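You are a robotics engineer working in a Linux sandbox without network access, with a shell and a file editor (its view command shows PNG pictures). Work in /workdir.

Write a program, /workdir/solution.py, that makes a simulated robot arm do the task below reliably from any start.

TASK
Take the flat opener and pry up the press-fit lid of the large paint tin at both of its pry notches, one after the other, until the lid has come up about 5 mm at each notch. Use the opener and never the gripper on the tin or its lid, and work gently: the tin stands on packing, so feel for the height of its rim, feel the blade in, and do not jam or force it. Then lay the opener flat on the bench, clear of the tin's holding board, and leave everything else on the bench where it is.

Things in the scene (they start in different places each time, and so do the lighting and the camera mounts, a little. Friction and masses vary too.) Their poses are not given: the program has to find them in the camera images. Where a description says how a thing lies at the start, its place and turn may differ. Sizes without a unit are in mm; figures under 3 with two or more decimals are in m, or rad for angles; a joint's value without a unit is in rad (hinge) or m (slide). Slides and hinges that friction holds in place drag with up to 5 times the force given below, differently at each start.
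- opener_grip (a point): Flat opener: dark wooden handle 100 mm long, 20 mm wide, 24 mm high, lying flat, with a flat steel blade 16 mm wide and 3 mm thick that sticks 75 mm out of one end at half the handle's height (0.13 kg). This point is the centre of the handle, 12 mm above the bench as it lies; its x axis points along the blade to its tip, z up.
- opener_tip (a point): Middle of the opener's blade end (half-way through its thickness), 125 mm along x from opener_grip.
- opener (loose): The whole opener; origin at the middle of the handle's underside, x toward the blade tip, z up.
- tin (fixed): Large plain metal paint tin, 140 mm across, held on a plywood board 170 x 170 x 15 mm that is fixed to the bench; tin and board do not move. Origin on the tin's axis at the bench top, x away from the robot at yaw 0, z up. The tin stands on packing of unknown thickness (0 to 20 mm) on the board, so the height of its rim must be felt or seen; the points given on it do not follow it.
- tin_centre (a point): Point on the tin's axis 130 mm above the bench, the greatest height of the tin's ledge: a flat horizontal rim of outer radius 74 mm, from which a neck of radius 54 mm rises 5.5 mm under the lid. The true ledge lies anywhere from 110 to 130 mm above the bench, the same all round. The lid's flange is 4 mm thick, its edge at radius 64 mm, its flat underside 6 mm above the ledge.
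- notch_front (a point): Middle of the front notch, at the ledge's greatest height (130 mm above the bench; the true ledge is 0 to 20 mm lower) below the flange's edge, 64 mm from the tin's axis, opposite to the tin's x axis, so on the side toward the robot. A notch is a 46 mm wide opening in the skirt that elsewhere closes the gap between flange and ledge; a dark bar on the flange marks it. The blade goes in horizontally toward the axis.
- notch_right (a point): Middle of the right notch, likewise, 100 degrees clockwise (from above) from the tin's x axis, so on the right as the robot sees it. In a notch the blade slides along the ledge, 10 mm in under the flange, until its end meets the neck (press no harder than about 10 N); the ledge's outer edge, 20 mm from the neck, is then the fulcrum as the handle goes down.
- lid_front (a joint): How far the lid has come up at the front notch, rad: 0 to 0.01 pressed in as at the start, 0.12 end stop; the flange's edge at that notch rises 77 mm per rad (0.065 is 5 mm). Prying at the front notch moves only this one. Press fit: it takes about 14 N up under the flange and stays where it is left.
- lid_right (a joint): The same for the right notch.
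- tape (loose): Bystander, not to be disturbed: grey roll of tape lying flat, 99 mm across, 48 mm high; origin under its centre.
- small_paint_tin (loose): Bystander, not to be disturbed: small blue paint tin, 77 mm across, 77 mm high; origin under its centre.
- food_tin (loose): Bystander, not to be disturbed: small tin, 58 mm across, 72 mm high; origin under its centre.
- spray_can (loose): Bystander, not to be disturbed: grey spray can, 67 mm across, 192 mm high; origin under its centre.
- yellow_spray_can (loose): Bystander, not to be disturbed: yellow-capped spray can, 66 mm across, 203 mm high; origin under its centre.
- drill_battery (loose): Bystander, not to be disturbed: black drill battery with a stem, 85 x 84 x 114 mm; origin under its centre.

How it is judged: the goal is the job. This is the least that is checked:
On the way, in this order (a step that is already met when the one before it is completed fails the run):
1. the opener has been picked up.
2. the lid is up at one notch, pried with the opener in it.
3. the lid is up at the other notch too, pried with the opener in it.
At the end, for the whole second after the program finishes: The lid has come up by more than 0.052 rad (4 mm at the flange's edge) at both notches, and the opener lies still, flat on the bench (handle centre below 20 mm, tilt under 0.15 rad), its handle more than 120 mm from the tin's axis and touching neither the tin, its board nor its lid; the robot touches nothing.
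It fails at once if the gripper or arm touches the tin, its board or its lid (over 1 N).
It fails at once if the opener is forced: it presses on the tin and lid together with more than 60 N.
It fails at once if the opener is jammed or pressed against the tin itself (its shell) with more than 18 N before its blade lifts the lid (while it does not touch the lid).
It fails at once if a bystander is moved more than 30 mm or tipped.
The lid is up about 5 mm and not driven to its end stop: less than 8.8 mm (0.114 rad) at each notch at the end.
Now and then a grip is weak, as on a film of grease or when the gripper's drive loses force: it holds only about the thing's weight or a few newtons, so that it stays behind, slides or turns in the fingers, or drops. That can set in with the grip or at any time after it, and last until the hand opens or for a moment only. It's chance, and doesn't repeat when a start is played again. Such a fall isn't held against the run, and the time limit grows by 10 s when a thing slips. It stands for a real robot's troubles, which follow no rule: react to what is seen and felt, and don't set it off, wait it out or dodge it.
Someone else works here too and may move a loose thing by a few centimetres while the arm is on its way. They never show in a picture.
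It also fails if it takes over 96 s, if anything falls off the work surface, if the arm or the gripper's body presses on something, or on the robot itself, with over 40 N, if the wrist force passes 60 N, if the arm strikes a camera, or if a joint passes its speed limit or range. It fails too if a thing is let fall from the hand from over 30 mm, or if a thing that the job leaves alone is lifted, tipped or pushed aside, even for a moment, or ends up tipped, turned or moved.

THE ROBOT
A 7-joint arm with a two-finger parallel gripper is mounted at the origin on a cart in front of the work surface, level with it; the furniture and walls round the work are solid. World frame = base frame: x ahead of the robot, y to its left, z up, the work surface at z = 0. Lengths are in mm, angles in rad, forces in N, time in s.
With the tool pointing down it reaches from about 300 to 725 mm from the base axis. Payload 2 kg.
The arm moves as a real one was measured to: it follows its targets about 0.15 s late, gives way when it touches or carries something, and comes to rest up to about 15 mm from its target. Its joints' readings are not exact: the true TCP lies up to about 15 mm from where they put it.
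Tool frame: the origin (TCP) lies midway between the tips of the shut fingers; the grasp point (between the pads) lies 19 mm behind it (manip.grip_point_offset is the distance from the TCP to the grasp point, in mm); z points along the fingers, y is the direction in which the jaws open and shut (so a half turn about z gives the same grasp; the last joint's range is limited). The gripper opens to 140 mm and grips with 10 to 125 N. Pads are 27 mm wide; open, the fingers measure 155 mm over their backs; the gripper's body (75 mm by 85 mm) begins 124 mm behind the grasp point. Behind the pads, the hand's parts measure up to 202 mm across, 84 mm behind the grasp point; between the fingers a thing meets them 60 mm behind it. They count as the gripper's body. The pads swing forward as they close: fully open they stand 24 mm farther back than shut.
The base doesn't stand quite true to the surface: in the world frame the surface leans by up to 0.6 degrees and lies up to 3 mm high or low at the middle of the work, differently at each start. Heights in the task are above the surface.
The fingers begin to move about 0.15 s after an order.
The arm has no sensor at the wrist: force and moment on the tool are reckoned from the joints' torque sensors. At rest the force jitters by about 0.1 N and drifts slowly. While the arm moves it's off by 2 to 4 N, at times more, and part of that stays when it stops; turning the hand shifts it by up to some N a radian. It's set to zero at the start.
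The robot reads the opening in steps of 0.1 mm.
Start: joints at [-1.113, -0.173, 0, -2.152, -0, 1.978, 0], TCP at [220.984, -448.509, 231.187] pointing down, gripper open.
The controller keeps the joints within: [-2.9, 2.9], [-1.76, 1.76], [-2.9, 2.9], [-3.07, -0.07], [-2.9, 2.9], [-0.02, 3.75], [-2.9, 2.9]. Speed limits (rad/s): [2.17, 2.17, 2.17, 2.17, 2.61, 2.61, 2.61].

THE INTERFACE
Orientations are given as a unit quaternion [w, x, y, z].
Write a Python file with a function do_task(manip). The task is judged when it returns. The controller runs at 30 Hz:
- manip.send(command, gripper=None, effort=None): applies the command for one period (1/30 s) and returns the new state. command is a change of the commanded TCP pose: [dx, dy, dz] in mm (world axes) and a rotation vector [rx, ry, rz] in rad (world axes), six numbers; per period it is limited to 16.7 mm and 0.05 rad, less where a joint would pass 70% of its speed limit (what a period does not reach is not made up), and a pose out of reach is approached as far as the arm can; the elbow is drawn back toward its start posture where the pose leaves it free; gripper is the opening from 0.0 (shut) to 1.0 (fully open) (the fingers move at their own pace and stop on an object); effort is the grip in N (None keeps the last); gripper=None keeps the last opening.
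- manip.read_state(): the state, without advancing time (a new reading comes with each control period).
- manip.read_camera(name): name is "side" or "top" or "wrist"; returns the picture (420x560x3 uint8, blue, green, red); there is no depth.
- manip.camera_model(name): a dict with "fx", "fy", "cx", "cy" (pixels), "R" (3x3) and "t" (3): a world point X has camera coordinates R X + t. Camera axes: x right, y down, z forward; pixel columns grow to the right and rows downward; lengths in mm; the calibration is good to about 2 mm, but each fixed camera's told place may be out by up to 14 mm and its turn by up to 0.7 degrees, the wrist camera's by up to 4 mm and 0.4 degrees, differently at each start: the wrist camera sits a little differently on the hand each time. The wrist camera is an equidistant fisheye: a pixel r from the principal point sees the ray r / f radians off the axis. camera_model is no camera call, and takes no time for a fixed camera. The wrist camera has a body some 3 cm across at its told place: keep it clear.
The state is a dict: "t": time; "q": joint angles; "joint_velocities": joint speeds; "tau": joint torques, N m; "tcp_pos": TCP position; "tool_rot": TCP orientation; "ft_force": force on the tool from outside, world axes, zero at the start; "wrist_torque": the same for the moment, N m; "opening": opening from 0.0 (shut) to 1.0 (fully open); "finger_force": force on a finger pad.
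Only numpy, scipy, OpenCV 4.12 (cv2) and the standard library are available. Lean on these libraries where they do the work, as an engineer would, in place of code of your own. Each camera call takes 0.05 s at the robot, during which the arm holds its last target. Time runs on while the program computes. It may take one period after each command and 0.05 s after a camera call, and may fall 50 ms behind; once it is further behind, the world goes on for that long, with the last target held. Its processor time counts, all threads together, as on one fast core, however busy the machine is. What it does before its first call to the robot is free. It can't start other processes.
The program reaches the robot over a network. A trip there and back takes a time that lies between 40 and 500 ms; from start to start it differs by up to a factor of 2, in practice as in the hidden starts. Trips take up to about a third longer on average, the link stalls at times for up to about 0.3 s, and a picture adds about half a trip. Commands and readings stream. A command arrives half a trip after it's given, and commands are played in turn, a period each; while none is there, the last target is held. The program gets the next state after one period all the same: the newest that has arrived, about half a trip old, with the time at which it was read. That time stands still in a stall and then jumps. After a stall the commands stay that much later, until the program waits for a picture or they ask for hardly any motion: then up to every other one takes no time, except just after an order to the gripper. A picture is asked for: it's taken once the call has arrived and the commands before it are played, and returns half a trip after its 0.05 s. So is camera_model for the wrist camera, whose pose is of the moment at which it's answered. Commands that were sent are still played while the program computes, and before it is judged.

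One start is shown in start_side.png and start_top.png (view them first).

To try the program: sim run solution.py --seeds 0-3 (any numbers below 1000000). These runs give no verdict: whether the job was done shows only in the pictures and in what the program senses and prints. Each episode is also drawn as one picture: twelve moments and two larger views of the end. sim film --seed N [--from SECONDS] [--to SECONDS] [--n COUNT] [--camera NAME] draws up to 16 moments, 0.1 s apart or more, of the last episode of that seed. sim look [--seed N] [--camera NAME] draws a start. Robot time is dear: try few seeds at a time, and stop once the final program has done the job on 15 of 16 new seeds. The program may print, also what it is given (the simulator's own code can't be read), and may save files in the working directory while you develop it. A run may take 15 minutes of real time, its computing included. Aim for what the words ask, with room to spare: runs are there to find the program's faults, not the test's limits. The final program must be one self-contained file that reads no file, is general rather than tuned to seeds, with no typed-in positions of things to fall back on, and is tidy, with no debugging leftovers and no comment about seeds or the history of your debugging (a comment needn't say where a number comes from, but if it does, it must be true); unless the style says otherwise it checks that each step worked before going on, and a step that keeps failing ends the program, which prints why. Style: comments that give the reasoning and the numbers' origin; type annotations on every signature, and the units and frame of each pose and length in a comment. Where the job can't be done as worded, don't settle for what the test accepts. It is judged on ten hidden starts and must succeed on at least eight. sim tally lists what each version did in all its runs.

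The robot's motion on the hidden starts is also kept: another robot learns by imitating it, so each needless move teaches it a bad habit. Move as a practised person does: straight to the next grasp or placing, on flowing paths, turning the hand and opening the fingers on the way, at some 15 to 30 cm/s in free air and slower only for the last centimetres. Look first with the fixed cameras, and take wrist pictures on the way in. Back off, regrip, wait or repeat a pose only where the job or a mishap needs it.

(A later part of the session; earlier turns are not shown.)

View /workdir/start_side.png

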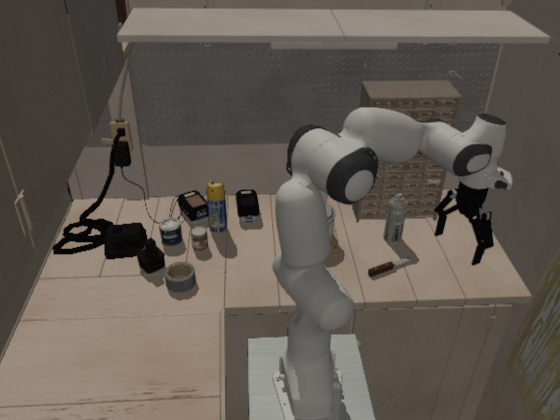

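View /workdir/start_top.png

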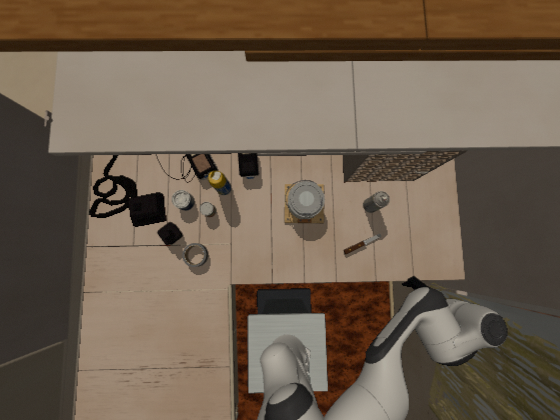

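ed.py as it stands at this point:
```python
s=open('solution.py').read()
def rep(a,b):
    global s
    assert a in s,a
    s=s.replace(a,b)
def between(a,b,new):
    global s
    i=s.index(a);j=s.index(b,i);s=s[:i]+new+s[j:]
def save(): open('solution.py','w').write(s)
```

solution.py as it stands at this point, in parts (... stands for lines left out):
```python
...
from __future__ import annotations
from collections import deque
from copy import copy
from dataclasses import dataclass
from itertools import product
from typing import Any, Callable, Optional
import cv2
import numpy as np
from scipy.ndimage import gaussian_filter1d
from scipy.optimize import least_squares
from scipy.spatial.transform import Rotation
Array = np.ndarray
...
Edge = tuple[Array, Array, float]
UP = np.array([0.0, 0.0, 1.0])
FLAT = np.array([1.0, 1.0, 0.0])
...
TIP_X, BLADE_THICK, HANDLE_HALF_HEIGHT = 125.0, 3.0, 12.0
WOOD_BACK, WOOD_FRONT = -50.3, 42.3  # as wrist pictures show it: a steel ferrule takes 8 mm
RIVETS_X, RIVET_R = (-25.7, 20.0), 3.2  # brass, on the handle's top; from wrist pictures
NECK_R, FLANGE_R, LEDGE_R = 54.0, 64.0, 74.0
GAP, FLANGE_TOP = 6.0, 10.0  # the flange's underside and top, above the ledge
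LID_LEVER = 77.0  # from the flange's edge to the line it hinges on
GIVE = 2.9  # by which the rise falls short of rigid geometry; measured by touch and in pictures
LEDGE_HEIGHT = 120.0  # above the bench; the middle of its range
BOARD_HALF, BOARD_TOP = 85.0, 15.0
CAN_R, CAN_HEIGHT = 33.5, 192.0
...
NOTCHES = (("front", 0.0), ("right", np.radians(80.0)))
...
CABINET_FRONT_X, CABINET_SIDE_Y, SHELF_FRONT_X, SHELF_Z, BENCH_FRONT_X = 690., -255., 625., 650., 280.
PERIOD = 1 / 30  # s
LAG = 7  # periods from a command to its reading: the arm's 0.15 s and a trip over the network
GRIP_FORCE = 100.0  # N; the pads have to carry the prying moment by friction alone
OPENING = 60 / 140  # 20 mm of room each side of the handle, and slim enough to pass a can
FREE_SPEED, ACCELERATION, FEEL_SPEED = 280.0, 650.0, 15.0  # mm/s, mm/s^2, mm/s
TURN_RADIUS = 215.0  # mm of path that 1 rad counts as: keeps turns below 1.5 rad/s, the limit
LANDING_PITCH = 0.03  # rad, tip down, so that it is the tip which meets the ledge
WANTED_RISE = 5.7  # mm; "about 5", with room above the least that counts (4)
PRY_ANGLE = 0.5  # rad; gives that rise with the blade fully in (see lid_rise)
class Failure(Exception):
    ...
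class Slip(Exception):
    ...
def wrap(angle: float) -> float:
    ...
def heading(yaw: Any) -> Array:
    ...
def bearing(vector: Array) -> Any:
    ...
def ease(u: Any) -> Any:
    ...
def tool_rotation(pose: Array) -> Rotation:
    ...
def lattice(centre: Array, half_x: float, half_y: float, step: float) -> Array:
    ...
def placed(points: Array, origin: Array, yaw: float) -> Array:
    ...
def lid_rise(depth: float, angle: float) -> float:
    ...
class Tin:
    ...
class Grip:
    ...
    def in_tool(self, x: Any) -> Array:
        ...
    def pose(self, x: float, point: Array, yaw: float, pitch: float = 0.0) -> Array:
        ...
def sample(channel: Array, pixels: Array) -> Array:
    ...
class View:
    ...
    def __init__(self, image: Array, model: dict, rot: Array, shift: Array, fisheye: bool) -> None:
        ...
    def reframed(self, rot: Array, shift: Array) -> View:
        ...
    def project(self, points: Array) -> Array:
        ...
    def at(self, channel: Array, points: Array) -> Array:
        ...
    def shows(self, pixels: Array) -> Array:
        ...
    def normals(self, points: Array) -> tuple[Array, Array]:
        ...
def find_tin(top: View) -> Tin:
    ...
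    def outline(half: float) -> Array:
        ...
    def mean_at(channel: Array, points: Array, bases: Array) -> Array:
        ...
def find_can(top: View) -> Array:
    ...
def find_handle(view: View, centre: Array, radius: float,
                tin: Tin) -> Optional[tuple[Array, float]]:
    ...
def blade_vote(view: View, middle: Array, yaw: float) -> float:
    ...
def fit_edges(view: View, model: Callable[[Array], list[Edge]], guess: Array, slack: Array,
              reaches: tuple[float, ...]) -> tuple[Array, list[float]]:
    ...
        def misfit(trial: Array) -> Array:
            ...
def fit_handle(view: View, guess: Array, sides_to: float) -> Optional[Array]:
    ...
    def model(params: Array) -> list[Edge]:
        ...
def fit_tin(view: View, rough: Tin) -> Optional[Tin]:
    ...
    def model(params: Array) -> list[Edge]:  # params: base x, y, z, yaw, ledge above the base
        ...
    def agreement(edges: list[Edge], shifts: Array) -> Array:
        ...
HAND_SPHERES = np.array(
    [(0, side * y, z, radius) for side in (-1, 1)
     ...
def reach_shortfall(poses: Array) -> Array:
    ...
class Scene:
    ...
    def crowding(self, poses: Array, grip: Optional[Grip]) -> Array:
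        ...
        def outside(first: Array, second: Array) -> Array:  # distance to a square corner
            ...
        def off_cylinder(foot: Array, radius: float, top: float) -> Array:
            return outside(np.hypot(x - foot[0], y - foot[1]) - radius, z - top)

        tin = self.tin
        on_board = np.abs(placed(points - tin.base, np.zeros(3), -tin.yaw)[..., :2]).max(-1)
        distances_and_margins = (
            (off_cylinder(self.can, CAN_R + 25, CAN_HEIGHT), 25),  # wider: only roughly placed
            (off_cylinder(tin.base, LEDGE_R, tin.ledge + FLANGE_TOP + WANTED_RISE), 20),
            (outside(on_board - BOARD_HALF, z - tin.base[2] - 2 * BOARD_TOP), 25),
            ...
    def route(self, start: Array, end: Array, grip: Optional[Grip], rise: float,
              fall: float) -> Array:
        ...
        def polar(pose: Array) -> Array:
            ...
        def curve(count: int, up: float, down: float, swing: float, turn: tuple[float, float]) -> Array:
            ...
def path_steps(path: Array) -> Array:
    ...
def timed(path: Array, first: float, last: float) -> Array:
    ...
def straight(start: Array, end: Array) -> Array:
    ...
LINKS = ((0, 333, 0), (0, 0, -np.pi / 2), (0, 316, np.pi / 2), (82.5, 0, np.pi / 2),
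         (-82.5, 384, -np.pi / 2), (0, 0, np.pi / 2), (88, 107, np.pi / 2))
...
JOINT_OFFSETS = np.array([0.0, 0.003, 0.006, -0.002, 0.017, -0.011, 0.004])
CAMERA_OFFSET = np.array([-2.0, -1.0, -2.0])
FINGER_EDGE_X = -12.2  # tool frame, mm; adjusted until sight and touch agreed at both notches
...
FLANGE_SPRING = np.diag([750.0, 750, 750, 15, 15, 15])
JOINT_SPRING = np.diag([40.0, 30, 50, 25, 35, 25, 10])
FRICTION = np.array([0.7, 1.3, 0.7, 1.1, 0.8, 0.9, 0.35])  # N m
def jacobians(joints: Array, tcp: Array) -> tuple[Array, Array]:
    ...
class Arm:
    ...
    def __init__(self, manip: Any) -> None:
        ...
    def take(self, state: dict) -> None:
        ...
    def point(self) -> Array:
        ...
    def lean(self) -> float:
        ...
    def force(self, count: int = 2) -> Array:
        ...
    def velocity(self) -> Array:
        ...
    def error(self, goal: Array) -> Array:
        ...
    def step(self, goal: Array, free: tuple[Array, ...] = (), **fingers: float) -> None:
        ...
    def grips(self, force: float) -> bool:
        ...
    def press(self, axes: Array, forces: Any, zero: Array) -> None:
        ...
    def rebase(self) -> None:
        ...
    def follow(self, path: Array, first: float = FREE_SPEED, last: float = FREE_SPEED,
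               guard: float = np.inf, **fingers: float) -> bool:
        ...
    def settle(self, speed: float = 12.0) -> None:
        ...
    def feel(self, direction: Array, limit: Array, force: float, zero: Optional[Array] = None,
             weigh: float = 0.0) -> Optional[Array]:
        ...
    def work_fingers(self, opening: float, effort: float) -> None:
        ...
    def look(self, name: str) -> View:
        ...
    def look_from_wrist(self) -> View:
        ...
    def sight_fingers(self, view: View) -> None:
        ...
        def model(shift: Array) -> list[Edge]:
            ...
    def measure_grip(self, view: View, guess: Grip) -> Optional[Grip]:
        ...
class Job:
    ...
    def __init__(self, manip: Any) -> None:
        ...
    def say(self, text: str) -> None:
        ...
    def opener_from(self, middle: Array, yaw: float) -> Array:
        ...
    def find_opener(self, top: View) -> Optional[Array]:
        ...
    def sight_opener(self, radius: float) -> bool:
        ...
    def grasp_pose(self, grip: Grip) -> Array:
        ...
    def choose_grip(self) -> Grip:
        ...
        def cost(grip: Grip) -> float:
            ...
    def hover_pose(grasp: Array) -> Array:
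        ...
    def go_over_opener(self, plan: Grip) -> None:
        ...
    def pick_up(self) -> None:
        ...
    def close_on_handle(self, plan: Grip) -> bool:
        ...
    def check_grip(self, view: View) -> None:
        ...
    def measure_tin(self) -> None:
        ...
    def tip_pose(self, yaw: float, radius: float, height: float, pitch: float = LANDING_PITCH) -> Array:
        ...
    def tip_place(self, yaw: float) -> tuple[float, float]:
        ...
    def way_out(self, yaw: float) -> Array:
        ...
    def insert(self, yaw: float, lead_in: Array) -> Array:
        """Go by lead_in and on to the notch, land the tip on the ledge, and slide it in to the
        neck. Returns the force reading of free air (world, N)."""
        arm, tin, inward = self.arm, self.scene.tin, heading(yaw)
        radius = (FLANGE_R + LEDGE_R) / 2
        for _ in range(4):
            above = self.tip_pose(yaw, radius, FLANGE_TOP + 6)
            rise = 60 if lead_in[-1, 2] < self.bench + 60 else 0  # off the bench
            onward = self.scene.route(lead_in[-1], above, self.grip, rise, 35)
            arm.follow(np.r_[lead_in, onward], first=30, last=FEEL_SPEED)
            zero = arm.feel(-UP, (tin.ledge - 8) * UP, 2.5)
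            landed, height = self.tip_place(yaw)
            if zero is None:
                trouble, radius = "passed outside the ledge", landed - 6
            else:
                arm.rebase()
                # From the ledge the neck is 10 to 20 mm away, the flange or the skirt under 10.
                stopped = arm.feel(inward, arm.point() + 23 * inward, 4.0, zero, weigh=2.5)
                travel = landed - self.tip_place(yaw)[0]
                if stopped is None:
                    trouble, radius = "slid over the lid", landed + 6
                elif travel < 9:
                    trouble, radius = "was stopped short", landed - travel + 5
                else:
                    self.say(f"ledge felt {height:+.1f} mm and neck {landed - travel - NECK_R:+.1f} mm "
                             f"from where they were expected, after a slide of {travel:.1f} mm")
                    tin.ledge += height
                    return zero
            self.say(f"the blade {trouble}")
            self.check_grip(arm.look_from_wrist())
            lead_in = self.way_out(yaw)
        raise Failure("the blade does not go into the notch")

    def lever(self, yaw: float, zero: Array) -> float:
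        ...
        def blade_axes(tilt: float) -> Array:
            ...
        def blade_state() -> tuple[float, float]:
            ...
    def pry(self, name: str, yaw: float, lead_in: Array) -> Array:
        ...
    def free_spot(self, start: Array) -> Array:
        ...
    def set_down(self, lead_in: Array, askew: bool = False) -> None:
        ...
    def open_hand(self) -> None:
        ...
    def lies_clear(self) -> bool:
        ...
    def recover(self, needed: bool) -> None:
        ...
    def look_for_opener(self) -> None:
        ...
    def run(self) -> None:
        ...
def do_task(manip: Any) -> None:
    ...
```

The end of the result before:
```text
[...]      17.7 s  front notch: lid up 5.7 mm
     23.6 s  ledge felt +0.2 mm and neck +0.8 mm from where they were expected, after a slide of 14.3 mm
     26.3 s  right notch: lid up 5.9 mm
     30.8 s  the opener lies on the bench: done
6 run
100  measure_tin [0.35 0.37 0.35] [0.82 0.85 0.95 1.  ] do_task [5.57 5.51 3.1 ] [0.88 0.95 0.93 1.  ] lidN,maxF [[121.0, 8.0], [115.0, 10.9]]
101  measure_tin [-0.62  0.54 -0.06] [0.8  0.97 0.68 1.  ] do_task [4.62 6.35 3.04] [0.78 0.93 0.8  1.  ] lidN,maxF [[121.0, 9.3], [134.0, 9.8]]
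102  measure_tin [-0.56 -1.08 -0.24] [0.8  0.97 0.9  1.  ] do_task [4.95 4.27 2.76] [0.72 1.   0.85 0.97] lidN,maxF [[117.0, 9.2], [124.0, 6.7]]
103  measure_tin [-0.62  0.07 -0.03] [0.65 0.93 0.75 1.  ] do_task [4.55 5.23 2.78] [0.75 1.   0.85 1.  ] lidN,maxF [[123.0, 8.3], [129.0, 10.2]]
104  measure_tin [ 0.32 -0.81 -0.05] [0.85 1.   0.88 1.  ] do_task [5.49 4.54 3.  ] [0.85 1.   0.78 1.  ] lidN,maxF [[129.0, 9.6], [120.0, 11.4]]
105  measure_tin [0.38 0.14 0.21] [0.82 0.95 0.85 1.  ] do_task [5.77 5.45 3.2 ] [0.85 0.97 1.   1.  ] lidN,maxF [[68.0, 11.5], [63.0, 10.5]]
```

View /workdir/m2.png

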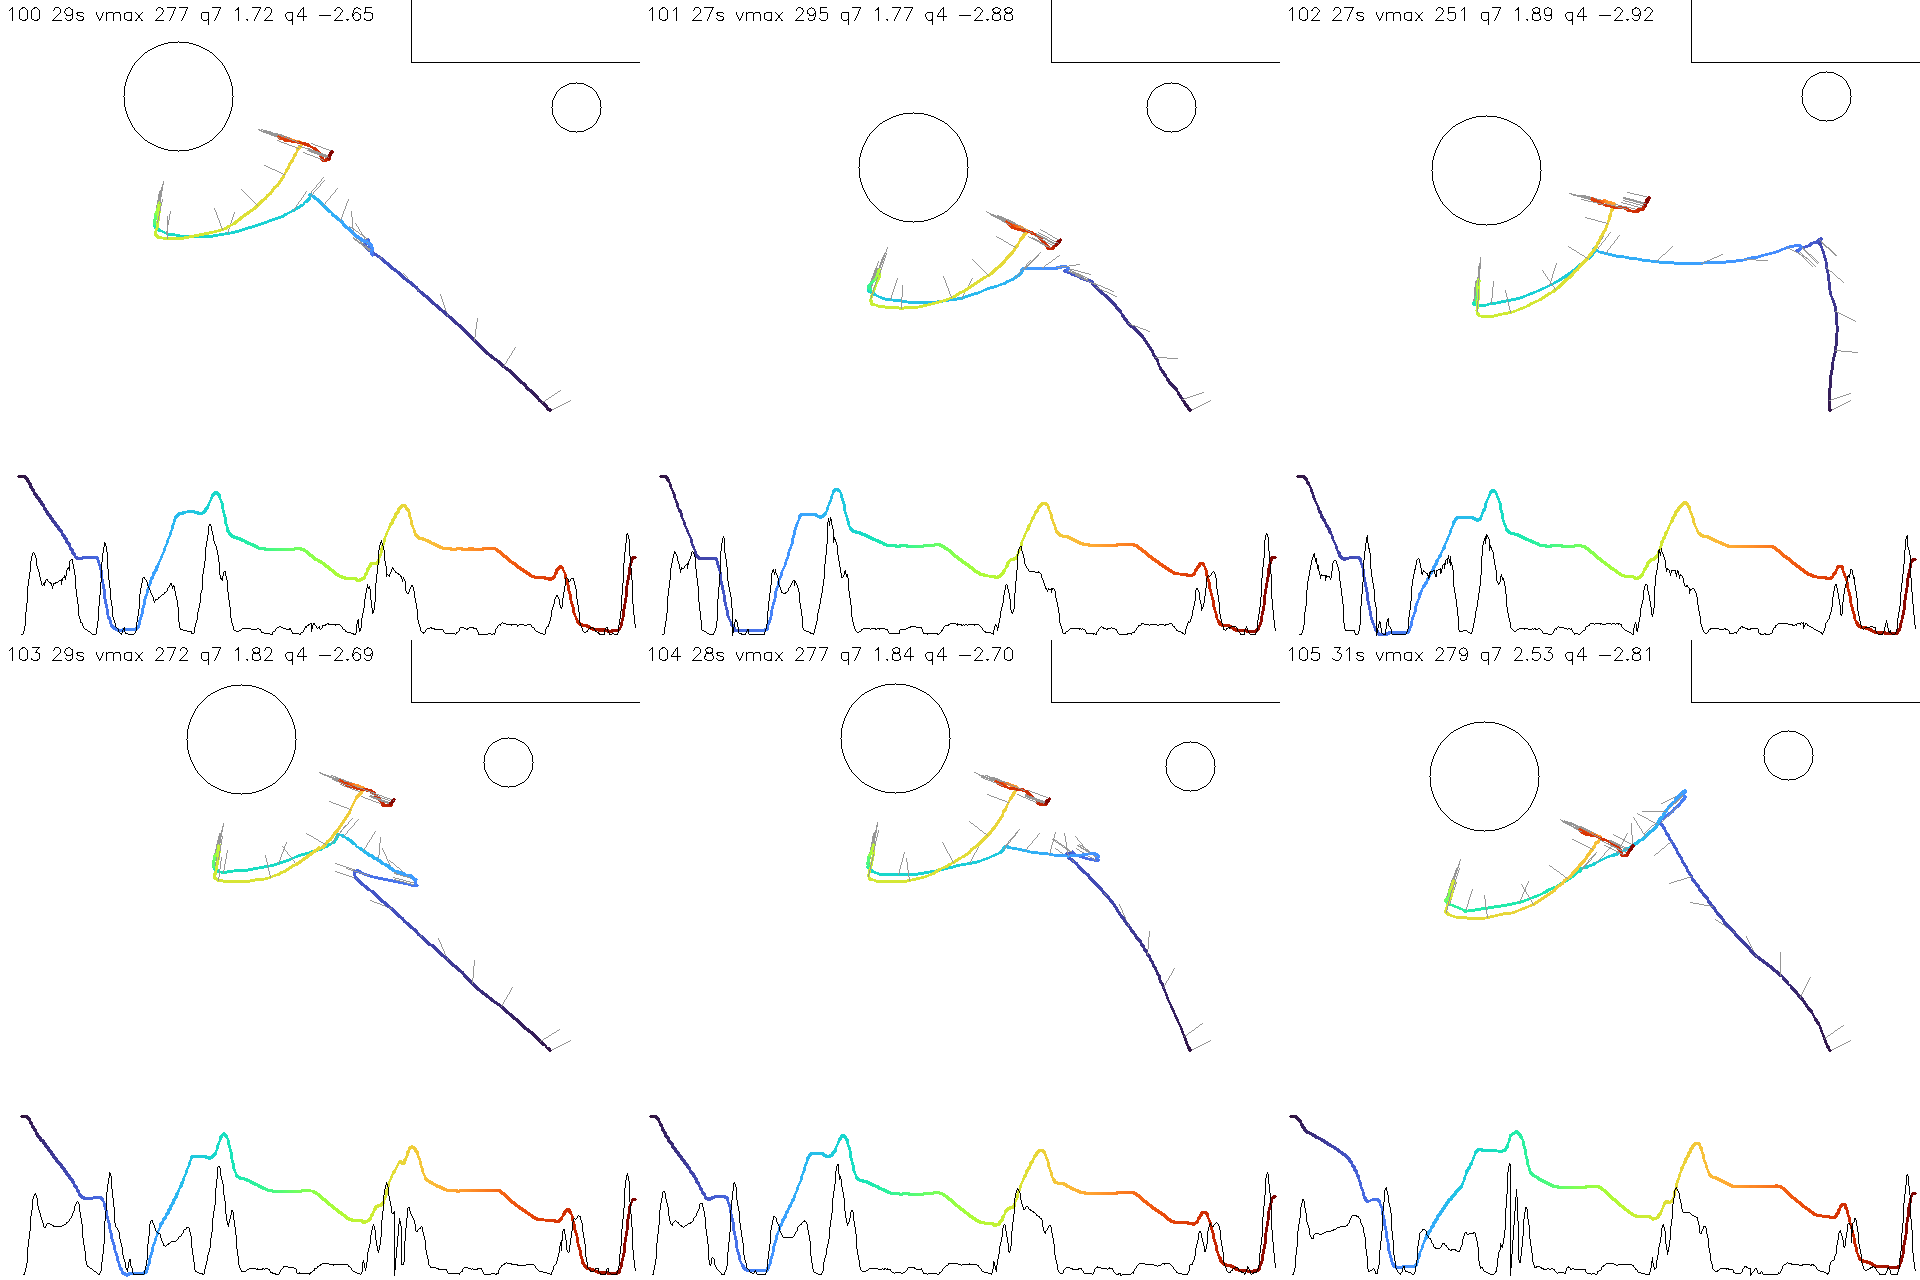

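```bash
cd /workdir; python3 - <<'E'
from ed import *
rep("""tin.ledge + FLANGE_TOP + WANTED_RISE), 20),""","""tin.ledge + FLANGE_TOP + WANTED_RISE),
             np.where(np.arange(len(spheres)) < len(HAND_SPHERES), 25, 0)),  # the blade must get there""")
rep("(tin.ledge - 8) * UP","(tin.ledge - 9) * UP")
save()
E
sed -n '/^class Arm/,$p' solution.py; awk 'length>104' solution.py | wc -l
```

```text
class Arm:
    """Pose and force control on top of the soft arm. Measured: it gives way by 1 mm per N or more,
    friction holds it up to 8 mm off its target, and the force reading wanders by 1.5 N."""

    def __init__(self, manip: Any) -> None:
        self.manip = manip
        self.track: deque[dict] = deque(maxlen=30)  # the latest distinct states
        self.take(manip.read_state())
        self.sent = (np.array(self.state["tcp_pos"], float),
                     Rotation.from_quat(self.state["tool_rot"], scalar_first=True))
        yaw, lean, _ = self.rotation.as_euler("ZYX")
        self.goal = np.r_[self.position, yaw, lean]
        self.goals = deque([self.goal] * (LAG + 1), maxlen=LAG + 1)
        self.aim = (self.goal[:3], tool_rotation(self.goal))  # the goal with its trim
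        self.trim = np.zeros(3)  # added to the goal's position by feedback; world, mm
        self.push = np.zeros(3)  # the force that the focus is to exert; world, N
        self.drag = np.zeros(7)  # which way each joint is being moved, -1 to 1
        self.focus = np.zeros(3)  # the point whose place matters; tool frame, mm
        self.least_grip: Optional[float] = None  # N; if set, each period checks the grip
        # The wrist camera's mount: tool coordinates to camera coordinates.
        self.lens = manip.camera_model("wrist")
        rot = np.asarray(self.lens["R"])
        self.mount_rot = rot @ self.sent[1].as_matrix()
        self.mount_shift = rot @ self.sent[0] + self.lens["t"] - self.mount_rot @ CAMERA_OFFSET

    def take(self, state: dict) -> None:
        """Take in a state: position (mm) and rotation become the calibrated TCP in the world."""
        self.state = state
        if self.track and state["t"] <= self.track[-1]["t"]:
            self.stale += 1  # periods since a new state came
            return
        self.stale = 0
        self.track.append(state)
        self.jacobian, at_flange = jacobians(state["q"], state["tcp_pos"])
        self.spring = at_flange.T @ FLANGE_SPRING @ at_flange + JOINT_SPRING
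        twist = self.jacobian @ JOINT_OFFSETS
        self.position = state["tcp_pos"] + twist[:3]
        self.rotation = (Rotation.from_rotvec(twist[3:])
                         * Rotation.from_quat(state["tool_rot"], scalar_first=True))

    def point(self) -> Array:
        """The focus, world, mm."""
        return self.position + self.rotation.apply(self.focus)

    def lean(self) -> float:
        """The hand's measured lean, rad."""
        return self.rotation.as_euler("ZYX")[1]

    def force(self, count: int = 2) -> Array:
        """Mean of the latest count force readings, world, N."""
        return np.mean([state["ft_force"] for state in list(self.track)[-count:]], axis=0)

    def velocity(self) -> Array:
        """Of the TCP over the last 0.1 s, world, mm/s."""
        old, new = self.track[max(len(self.track) - 4, 0)], self.track[-1]
        return np.subtract(new["tcp_pos"], old["tcp_pos"]) / max(new["t"] - old["t"], PERIOD)

    def error(self, goal: Array) -> Array:
        """From the focus to where goal would have it, world, mm."""
        return goal[:3] + tool_rotation(goal).apply(self.focus) - self.point()

    def step(self, goal: Array, free: tuple[Array, ...] = (), **fingers: float) -> None:
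        """Command goal for one period. At low speed the trim integrates the focus's error, except
        along the unit vectors in free, where contact rules; at high speed it fades."""
        self.goal = goal
        self.goals.append(goal)
        if self.stale < 2:
            speed = path_steps(np.array([self.goals[0], goal]))[0] / (LAG * PERIOD)
            slow = 1 / (1 + (speed / 60) ** 4)
            change = 1.5 * slow * self.error(self.goals[0]).clip(-6, 6) - 2 * (1 - slow) * self.trim
            for direction in free:
                change -= direction * (change @ direction)
            self.trim = (self.trim + PERIOD * change).clip(-25, 25)
        # Friction acts like backlash in every joint. Lead each joint by most of it, the way it is
        # asked to go; too much would make it hunt.
        aim = (goal[:3] + self.trim, tool_rotation(goal))
        move = np.r_[aim[0] - self.aim[0], (aim[1] * self.aim[1].inv()).as_rotvec()]
        self.drag = (self.drag + np.linalg.pinv(self.jacobian) @ move / 0.007).clip(-1, 1)
        arm_of_push = self.rotation.apply(self.focus)
        pushing = self.jacobian.T @ np.r_[self.push, np.cross(arm_of_push, self.push)] / 1000
        lead = np.linalg.solve(self.spring, 0.75 * FRICTION * self.drag + pushing)
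        twist = self.jacobian @ (lead - JOINT_OFFSETS)
        self.aim = aim
        # Stay within what a period may take (16.7 mm, 0.05 rad), or the rest would be lost.
        shift = aim[0] + twist[:3] - self.sent[0]
        turn = (Rotation.from_rotvec(twist[3:]) * aim[1] * self.sent[1].inv()).as_rotvec()
        share = 1 / max(1, np.linalg.norm(shift) / 15, np.linalg.norm(turn) / 0.048)
        self.sent = (self.sent[0] + share * shift, Rotation.from_rotvec(share * turn) * self.sent[1])
        self.take(self.manip.send([*(share * shift), *(share * turn)], **fingers))
        if self.least_grip is not None and not self.grips(self.least_grip):
            self.least_grip = None
            raise Slip(f"the fingers hold {self.state['opening'] * 140:.1f} mm "
                       f"with {self.state['finger_force']:.0f} N")

    def grips(self, force: float) -> bool:
        """Whether the fingers press with at least force (N) on something as wide as the handle
        (20 mm, less up to 5 mm by which the pads give)."""
        return 11 < self.state["opening"] * 140 < 26 and self.state["finger_force"] >= force

    def press(self, axes: Array, forces: Any, zero: Array) -> None:
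        """From the next period on, push along axes (n, 3) with forces (N): by deflecting the arm's
        spring, with the trim making up what the reading lacks. zero is the reading in free air."""
        self.push = forces @ axes
        if self.stale < 2:
            lacking = forces - axes @ (zero - self.force())
            self.trim = self.trim + PERIOD * np.clip(1.5 * lacking, -20, 6) @ axes

    def rebase(self) -> None:
        """Let up: make the present position the goal, and stop pushing."""
        self.goal = np.r_[self.position, self.goal[3:]]
        self.trim, self.push = np.zeros(3), np.zeros(3)
        self.goals.extend([self.goal] * LAG)

    def follow(self, path: Array, first: float = FREE_SPEED, last: float = FREE_SPEED,
               guard: float = np.inf, **fingers: float) -> bool:
        """Run along path (n, 5), setting out at no more than first and arriving at no more than
        last (mm/s). Stops and returns False if something pushes up by more than guard (N)."""
        zero = self.force(10)
        for pose in timed(path, first, last):
            self.step(pose, **fingers)
            if (self.force() - zero)[2] > guard:
                self.rebase()
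                return False
        return True

    def settle(self, speed: float = 12.0) -> None:
        """Let the arm catch up with its goal, until it is slower than speed (mm/s)."""
        for period in range(30):
            if period >= LAG - 2 and not self.stale and np.linalg.norm(self.velocity()) < speed:
                return
            self.step(self.goal)

    def feel(self, direction: Array, limit: Array, force: float, zero: Optional[Array] = None,
             weigh: float = 0.0) -> Optional[Array]:
        """Creep along direction until the focus is stopped with force (N), or passes the point
        limit (world, mm), bearing down with weigh (N) meanwhile. Returns the force reading of
        free air (zero, or else as found on the way) on contact, and None without."""
        readings = deque([self.force(1)], maxlen=24)
        free = (direction, UP) if weigh else (direction,)
        for period in range(240):
            if (self.point() - limit) @ direction > 0:
                break
            # The reading alone is too restless: contact is a force together with a stop. At first
            # the arm may stand still anyway, until the commands have overcome its friction.
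            stopped = period > LAG + 4 and self.velocity() @ direction < 0.3 * FEEL_SPEED
            if not stopped:
                readings.append(self.force(1))
            free_air = np.median(readings, axis=0) if zero is None else zero
            if (free_air - self.force(3)) @ direction > (force if stopped else force + 4):
                return free_air
            if weigh:
                self.press(-UP[None], np.array([weigh]), free_air)
            advance = FEEL_SPEED * PERIOD * (self.stale < 2)  # never push on while the link stalls
            self.step(self.goal + np.r_[advance * direction, 0, 0], free)
        return None

    def work_fingers(self, opening: float, effort: float) -> None:
        """Open or shut the fingers, holding the pose, and wait until they have stopped."""
        self.step(self.goal, gripper=opening, effort=effort)
        start = self.state["opening"]
        for period in range(60):
            self.step(self.goal)
            recent = [state["opening"] for state in list(self.track)[-4:]]
            if np.ptp(recent) < 0.002 and (abs(recent[-1] - start) > 0.01 or period > 30):
                return

    def look(self, name: str) -> View:
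        """A fixed camera's picture, in the world."""
        model = self.manip.camera_model(name)
        return View(self.manip.read_camera(name), model, model["R"], model["t"], False)

    def look_from_wrist(self) -> View:
        """A wrist picture, in the world. The state that arrives with it is of about the same
        moment, and saves a trip for the camera's pose."""
        image = self.manip.read_camera("wrist")
        self.take(self.manip.read_state())
        rot = self.mount_rot @ self.rotation.inv().as_matrix()
        return View(image, self.lens, rot, self.mount_shift - rot @ self.position, True)

    def sight_fingers(self, view: View) -> None:
        """Correct the camera's mount along the tool's x by where a wrist picture shows the finger
        tips at OPENING, where they have swung back by 4 mm. Uncorrected, that error would count
        nearly twice at the right notch, where the hand faces the other way than it saw the tin."""
        tips = [np.linspace([FINGER_EDGE_X, y, -4], [FINGER_EDGE_X, y + 4, -4], 5) for y in (-35, 31)]
        black = -view.light

        def model(shift: Array) -> list[Edge]:
            return [(tip + [shift[0], 0, 0], black, 0.5) for tip in tips]

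        shift, shares = fit_edges(view.reframed(self.mount_rot, self.mount_shift), model,
                                  np.zeros(1), np.array([10.0]), (10, 3))
        if max(shares) > 0.5:
            self.mount_shift = self.mount_shift + shift[0] * self.mount_rot[:, 0]

    def measure_grip(self, view: View, guess: Grip) -> Optional[Grip]:
        """Where the handle sits in a wrist picture, if the blade is level at guess's lean."""
        rot = self.mount_rot @ tool_rotation(np.array([0, 0, 0, 0, guess.lean])).inv().as_matrix()
        params = fit_handle(view.reframed(rot, self.mount_shift), np.r_[guess.centre, 0.0],
                            sides_to=-guess.centre[0] - 22)  # the fingers hide the rest
        return None if params is None else Grip(params[:3], guess.lean)


# ------------------------------------------------------------------------------------- the job

class Job:
    """The steps of the task, and what is known so far."""

    def __init__(self, manip: Any) -> None:
        self.arm = Arm(manip)
        self.start = self.arm.goal  # the pose in which the arm hides nothing from the cameras
        top = self.arm.look("top")
        self.scene = Scene(find_tin(top), find_can(top))
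        self.tin_measured = self.opener_exact = False  # whether by the wrist camera
        self.bench = 0.0  # world z of the bench, mm
        self.grip: Optional[Grip] = None
        self.opener = self.find_opener(top)  # [x, y, z, yaw] of its origin, world

    def say(self, text: str) -> None:
        """Report progress."""
        print(f"{self.arm.state['t']:5.1f} s  {text}")

    # Finding and grasping the opener.

    def opener_from(self, middle: Array, yaw: float) -> Array:
        """[x, y, z, yaw] of the opener on the bench, from the middle of its wood (world, mm)."""
        origin = middle - (WOOD_BACK + WOOD_FRONT) / 2 * heading(yaw)
        return np.r_[origin[:2], self.bench + HANDLE_HALF_HEIGHT, yaw]

    def find_opener(self, top: View) -> Optional[Array]:
        """The opener, roughly, from the fixed cameras. Glare can hide the blade from either."""
        tin = self.scene.tin
        found = find_handle(top, np.array([500.0, -170.0, 20.0]), 380, tin)
        if found is None:
            return None
        middle, yaw = found
        vote = blade_vote(top, middle, yaw)
        side = self.arm.look("side")
        found = find_handle(side, middle - 4 * UP, 100, tin)
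        if found is not None and abs(np.sin(found[1] - yaw)) < 0.3:
            vote += blade_vote(side, found[0], yaw + wrap(2 * (found[1] - yaw)) / 2)
        return self.opener_from(middle, yaw if vote > 0 else yaw + np.pi)

    def sight_opener(self, radius: float) -> bool:
        """Update the opener from a wrist picture, searching within radius (mm) of where it was.
        Returns whether it was seen; opener_exact tells whether its outline fitted too."""
        view = self.arm.look_from_wrist()
        self.arm.sight_fingers(view)
        found = find_handle(view, self.opener[:3] + 10 * UP, radius, self.scene.tin)
        self.opener_exact = False
        if found is None:
            return False
        yaw = self.opener[3] + wrap(2 * (found[1] - self.opener[3])) / 2
        if blade_vote(view, found[0], yaw) < -0.04:  # clearly the other way round
            yaw += np.pi
        self.opener = self.opener_from(found[0], yaw)
        exact = fit_handle(view, self.opener, WOOD_FRONT - 4)
        if exact is not None and abs(exact[2] - self.opener[2]) < 20:
            self.opener, self.opener_exact = exact, True
        return True

    def grasp_pose(self, grip: Grip) -> Array:
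        """The pose that takes the opener as grip says. The last joint cannot turn the blade's side
        right round toward the base (leaning gains a little); the pads turn the handle the rest."""
        point = self.opener[:3] - grip.centre[0] * heading(self.opener[3]) - grip.centre[2] * UP
        limit = 2.72 + 0.55 * grip.lean
        turn = np.clip(wrap(self.opener[3] - bearing(point)), -limit, limit)
        return np.r_[point, bearing(point) + turn, grip.lean]

    def choose_grip(self) -> Grip:
        """Prying leans the hand back by PRY_ANGLE, which at a near tin would fold the elbow past
        its limit, so the hand grasps leaning forward, as far as can and cabinet allow. It grasps
        near the centre of mass, some 20 mm ahead of the handle's centre, and so low that the
< truncated lines 273-327 >
...se_on_handle(self, plan: Grip) -> bool:
        """Shut the fingers on the handle as it lies between them, and measure the grip. If that
        is weak, shut them anew; if it stays bad, leave them open and return False."""
        arm = self.arm
        for _ in range(2):
            arm.work_fingers(0.0, GRIP_FORCE)
            grip = arm.measure_grip(arm.look_from_wrist(), Grip(plan.centre, arm.lean()))
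            in_place = grip is not None and np.abs(grip.centre - plan.centre).max() < 10
            if in_place and arm.grips(GRIP_FORCE / 2):
                # The pads centre the handle, so its seeming offset is the camera mount's error.
                arm.mount_shift = arm.mount_shift - grip.centre[1] * arm.mount_rot[:, 1]
                self.grip = Grip(grip.centre * [1, 0, 1], grip.lean)
                arm.focus, arm.least_grip = self.grip.in_tool(TIP_X), GRIP_FORCE / 2
                self.say(f"opener grasped, hand leaning {grip.lean:.2f} rad")
                return True
            self.say("the grip is weak" if in_place else "the handle is not where it should be")
            arm.work_fingers(OPENING, GRIP_FORCE)
            if not in_place:
                break
        return False

    def check_grip(self, view: View) -> None:
        """Raise Slip if the handle has moved in the hand. A turn between the pads brings its far
        end nearer the camera, so shows as a change of height: about 2 mm for 0.05 rad."""
        now = self.arm.measure_grip(view, self.grip)
        if now is None or (np.abs(now.centre - self.grip.centre) > [2.5, 2.5, 3.0]).any():
            raise Slip("the handle has moved in the fingers")

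    # The tin.

    def measure_tin(self) -> None:
        """Carry the opener past the tin's front right. The hand hides all that lies ahead of the
        blade, so it passes with the tin on its left, and takes the picture there."""
        arm, scene = self.arm, self.scene
        rough = Tin(scene.tin.base * FLAT + self.bench * UP, scene.tin.yaw, self.bench + LEDGE_HEIGHT)
        for attempt in range(3):
            side = rough.yaw / 2 - np.radians(125 + 20 * attempt)
            place = rough.base + 195 * heading(side) + (175 + 25 * attempt) * UP
            pose = np.r_[place, side + np.pi / 2, self.grip.lean]
            arm.follow(scene.route(arm.goal, pose, self.grip, 60 * (attempt == 0), 0), first=50)
            arm.settle()
            view = arm.look_from_wrist()
            tin = fit_tin(view, rough)
            if tin is not None:
                scene.can = scene.can + (tin.base - rough.base) * FLAT  # the same camera error
                scene.tin, self.tin_measured = tin, True
                self.say(f"tin at ({tin.base[0]:.0f}, {tin.base[1]:.0f}), yaw {tin.yaw:.2f}, ledge seen at {tin.ledge:.1f}")
            self.check_grip(view)
            if self.tin_measured:
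                return
        raise Failure("the wrist camera does not show the tin clearly")

    def tip_pose(self, yaw: float, radius: float, height: float, pitch: float = LANDING_PITCH) -> Array:
        """The pose with the blade heading along yaw for the tin's axis, its tip at radius from
        the axis and its underside at height above the ledge (mm)."""
        tin = self.scene.tin
        tip = tin.base * FLAT - radius * heading(yaw) + (tin.ledge + height + BLADE_THICK / 2) * UP
        return self.grip.pose(TIP_X, tip, yaw, pitch)

    def tip_place(self, yaw: float) -> tuple[float, float]:
        """The tip's present radius and height, as in tip_pose."""
        tin, tip = self.scene.tin, self.arm.point()
        return (tin.base - tip) @ heading(yaw), tip[2] - BLADE_THICK / 2 - tin.ledge

    def way_out(self, yaw: float) -> Array:
        """Let up, and return the path that draws the tip straight back to beyond the ledge. A blade
        that bears on the ledge rises 2 mm; one tilted up under the flange sinks and half levels."""
        self.arm.rebase()
        radius, height = self.tip_place(yaw)
        pitch = self.arm.goal[4] - self.grip.lean
        out = self.tip_pose(yaw, max(radius + 8, LEDGE_R + 18), height + 2 + 10 * pitch, pitch / 2)
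        return straight(self.arm.goal, out)

    def insert(self, yaw: float, lead_in: Array) -> Array:
        """Go by lead_in and on to the notch, land the tip on the ledge, and slide it in to the
        neck. Returns the force reading of free air (world, N)."""
        arm, tin, inward = self.arm, self.scene.tin, heading(yaw)
        radius = (FLANGE_R + LEDGE_R) / 2
        for _ in range(4):
            above = self.tip_pose(yaw, radius, FLANGE_TOP + 6)
            rise = 60 if lead_in[-1, 2] < self.bench + 60 else 0  # off the bench
            onward = self.scene.route(lead_in[-1], above, self.grip, rise, 35)
            arm.follow(np.r_[lead_in, onward], first=30, last=FEEL_SPEED)
            zero = arm.feel(-UP, (tin.ledge - 9) * UP, 2.5)
            landed, height = self.tip_place(yaw)
            if zero is None:
                trouble, radius = "passed outside the ledge", landed - 6
            else:
                arm.rebase()
                # From the ledge the neck is 10 to 20 mm away, the flange or the skirt under 10.
                stopped = arm.feel(inward, arm.point() + 23 * inward, 4.0, zero, weigh=2.5)
                travel = landed - self.tip_place(yaw)[0]
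                if stopped is None:
                    trouble, radius = "slid over the lid", landed + 6
                elif travel < 9:
                    trouble, radius = "was stopped short", landed - travel + 5
                else:
                    self.say(f"ledge felt {height:+.1f} mm and neck {landed - travel - NECK_R:+.1f} mm "
                             f"from where they were expected, after a slide of {travel:.1f} mm")
                    tin.ledge += height
                    return zero
            self.say(f"the blade {trouble}")
            self.check_grip(arm.look_from_wrist())
            lead_in = self.way_out(yaw)
        raise Failure("the blade does not go into the notch")

    def lever(self, yaw: float, zero: Array) -> float:
        """Turn the blade about the ledge's edge, bearing lightly on it and toward the neck, and
        return the lid's rise (mm). The lid's 14 N show only as 0.3 N m at the hand, which is lost
        in the reading's noise, so the rise is reckoned from the blade's angle and depth."""
        arm, grip, inward = self.arm, self.grip, heading(yaw)
        full = LEDGE_R - NECK_R
        fulcrum = arm.point() - full * inward - BLADE_THICK / 2 * UP

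        def blade_axes(tilt: float) -> Array:
            return np.array([np.cos(tilt) * inward + np.sin(tilt) * UP,
                             np.cos(tilt) * UP - np.sin(tilt) * inward])

        def blade_state() -> tuple[float, float]:
            """The blade's depth past the fulcrum (mm) and its tilt (rad)."""
            tilt = grip.lean - arm.lean()
            depth, above = blade_axes(tilt) @ (arm.point() - fulcrum)
            # Ledge and lid hold the blade: if it seems to leave them, it moves in the fingers.
            if abs(above - BLADE_THICK / 2) > 5 or depth > full + 9:
                raise Slip("the opener gives way in the fingers")
            return min(depth, full / np.cos(tilt)), tilt  # no deeper than the neck lets it

        arm.rebase()
        angle, rate = grip.lean - arm.goal[4], 0.0
        for _ in range(180):
            depth, tilt = blade_state()
            left = WANTED_RISE - lid_rise(depth, tilt)
            if left < 0.3 or tilt > PRY_ANGLE + 0.12 or depth < full - 6:
                break
            # The arm follows late, so only creep on once the command is past the angle that is
            # still needed (the lid rises some 25 mm per rad).
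            ahead = angle - tilt - left / 25
            rate = min(rate + 1.0 * PERIOD, np.interp(ahead, [-0.05, 0.02], [0.32, 0.03]))
            angle += rate * PERIOD * (arm.stale < 2)
            # The steeper the blade, the harder the lid squeezes it out, so the harder the push.
            arm.press(blade_axes(tilt), np.array([np.interp(tilt, [0.2, 0.42], [4.0, 8.0]), -1.5]), zero)
            tip = fulcrum + [full / np.cos(angle), BLADE_THICK / 2] @ blade_axes(angle)
            arm.step(grip.pose(TIP_X, tip, yaw, -angle), (inward, UP))
        self.check_grip(arm.look_from_wrist())
        return lid_rise(*blade_state())

    def pry(self, name: str, yaw: float, lead_in: Array) -> Array:
        """Raise the lid at one notch, coming by lead_in. Returns the path out of the notch."""
        for _ in range(3):
            rise = self.lever(yaw, self.insert(yaw, lead_in))
            self.say(f"{name} notch: lid up {rise:.1f} mm")
            lead_in = self.way_out(yaw)
            if rise > WANTED_RISE - 0.8:
                return lead_in
        raise Failure(f"the lid does not come up at the {name} notch")

    # Laying the opener down.

    def free_spot(self, start: Array) -> Array:
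        """The pose near start that lays the opener on free bench, to the right of the tin."""
        tin, grip = self.scene.tin, self.grip
        spots = lattice(np.r_[start[:2], self.bench + HANDLE_HALF_HEIGHT], 160, 300, 20.0).reshape(-1, 3)
        spots = spots[(spots[:, 0] > BENCH_FRONT_X + TIP_X - 20) & (spots[:, 1] < tin.base[1] - 150)]
        poses = np.concatenate([grip.pose(0.0, np.zeros(3), start[3] + turn) + np.pad(spots, ((0, 0), (0, 2)))
                                for turn in (-0.6, -0.3, 0.0, 0.3, 0.6)])
        poses = poses[np.abs(poses[:, 3] - bearing(poses)) < 2.7]  # the last joint's range
        travel = np.linalg.norm((poses - start)[:, [0, 1, 3]] * [1, 1, 100], axis=1)
        return poses[(travel + self.scene.crowding(poses, grip)).argmin()]

    def set_down(self, lead_in: Array, askew: bool = False) -> None:
        """Go by lead_in to a free spot, lower the opener until the bench is felt, and open the
        hand. If it may sit askew in the fingers, one of its ends can touch early."""
        arm, grip = self.arm, self.grip
        over = self.bench + HANDLE_HALF_HEIGHT - grip.centre[2] + 8  # z at which feeling begins
        if lead_in[-1, 2] > self.bench + 50:  # else it has hardly left the place where it lay
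            spot = self.free_spot(lead_in[-1])
            onward = self.scene.route(lead_in[-1], np.r_[spot[:2], over, spot[3:]], grip, 0, 70)
            arm.follow(np.r_[lead_in, onward[onward[:, 2] > over + 30] if askew else onward],
                       first=30, last=FREE_SPEED if askew else FEEL_SPEED)
        if askew:
            below = np.r_[arm.goal[:2], min(over, arm.goal[2]), arm.goal[3], grip.lean]
            if not arm.follow(straight(arm.goal, below), first=20, last=FEEL_SPEED, guard=4):
                arm.step(arm.goal, effort=10.0)  # the least: lets the bench turn it flat
        arm.focus = grip.in_tool(0.0)
        if arm.feel(-UP, (self.bench - 8) * UP, 4.0 if askew else 2.5) is None:
            raise Failure("no bench is felt under the opener")
        arm.rebase()
        if not askew:
            self.bench = arm.point()[2] - HANDLE_HALF_HEIGHT
        self.open_hand()

    def open_hand(self) -> None:
        """Open the fingers, and note that the opener should lie below them."""
        arm = self.arm
        arm.focus, arm.least_grip = self.grip.in_tool(0.0), None
        self.opener = np.r_[arm.point()[:2], self.bench + HANDLE_HALF_HEIGHT, arm.goal[3]]
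        arm.focus, self.grip = np.zeros(3), None
        arm.work_fingers(OPENING, GRIP_FORCE)

    def lies_clear(self) -> bool:
        """Whether the opener, as last seen, lies on the bench and clear of the board."""
        tin = self.scene.tin
        points = placed(np.linspace([WOOD_BACK, 0, 0], [TIP_X, 0, 0], 15), self.opener[:3], self.opener[3])
        on_board = np.abs(placed(points - tin.base, np.zeros(3), -tin.yaw)[:, :2]).max(1)
        return (on_board.min() > BOARD_HALF + 12 and self.opener[2] < self.bench + 20
                and np.linalg.norm((self.opener[:3] - tin.base) * FLAT) > 130)

    def recover(self, needed: bool) -> None:
        """After a slip, get the opener back onto the bench. If it is still needed and lies between
        the fingers, grasp it anew right there."""
        arm, tin, grip = self.arm, self.scene.tin, self.grip
        arm.least_grip = None
        tip = arm.point()
        if np.linalg.norm((tip - tin.base) * FLAT) < LEDGE_R + 10 and tip[2] < tin.ledge + FLANGE_TOP + 5:
            arm.follow(self.way_out(arm.goal[3]), first=30)
        try:
            arm.least_grip = 0.0
            self.set_down(arm.goal[None], askew=True)
        except Slip:
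            self.say("the opener is out of the hand")
            self.open_hand()
        else:
            if needed:
                self.close_on_handle(grip)

    def look_for_opener(self) -> None:
        """Rise clear and find the opener: below the hand, or else from the fixed cameras."""
        arm = self.arm
        if arm.goal[2] < self.bench + 60:
            arm.follow(straight(arm.goal, arm.goal + 100 * np.r_[UP, 0, 0]), first=60)
        arm.settle(20)
        if self.sight_opener(220):
            return
        for _ in range(2):
            opener = self.find_opener(arm.look("top"))
            if opener is not None:
                self.opener = opener
                return
            arm.follow(self.scene.route(arm.goal, self.start, None, 60, 0))  # out of their view
            arm.settle(20)
        raise Failure("the opener is nowhere to be seen")

    def run(self) -> None:
        """The whole job. After a slip it goes on with the notches that are left."""
        if self.opener is None:
            raise Failure("the top camera does not show the opener")
        notches = list(NOTCHES)
        for _ in range(5):
            try:
                if self.grip is None:
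                    self.pick_up()
                if not self.tin_measured:
                    self.measure_tin()
                lead_in = self.arm.goal[None]
                while notches:
                    name, turn = notches[0]
                    lead_in = self.pry(name, self.scene.tin.yaw + turn, lead_in)
                    notches.pop(0)
                self.set_down(lead_in)
            except Slip as slip:
                self.say(f"slip: {slip}")
                self.recover(needed=bool(notches))
            if self.grip is None:
                self.look_for_opener()
                if not notches and self.lies_clear():
                    self.say("the opener lies on the bench: done")
                    return
        raise Failure("the opener keeps slipping, or does not come to lie clear of the board")


def do_task(manip: Any) -> None:
    """Do the job, or print why it cannot be done."""
    try:
        Job(manip).run()
    except Failure as failure:
        print(f"Stopped: {failure}")
9
```

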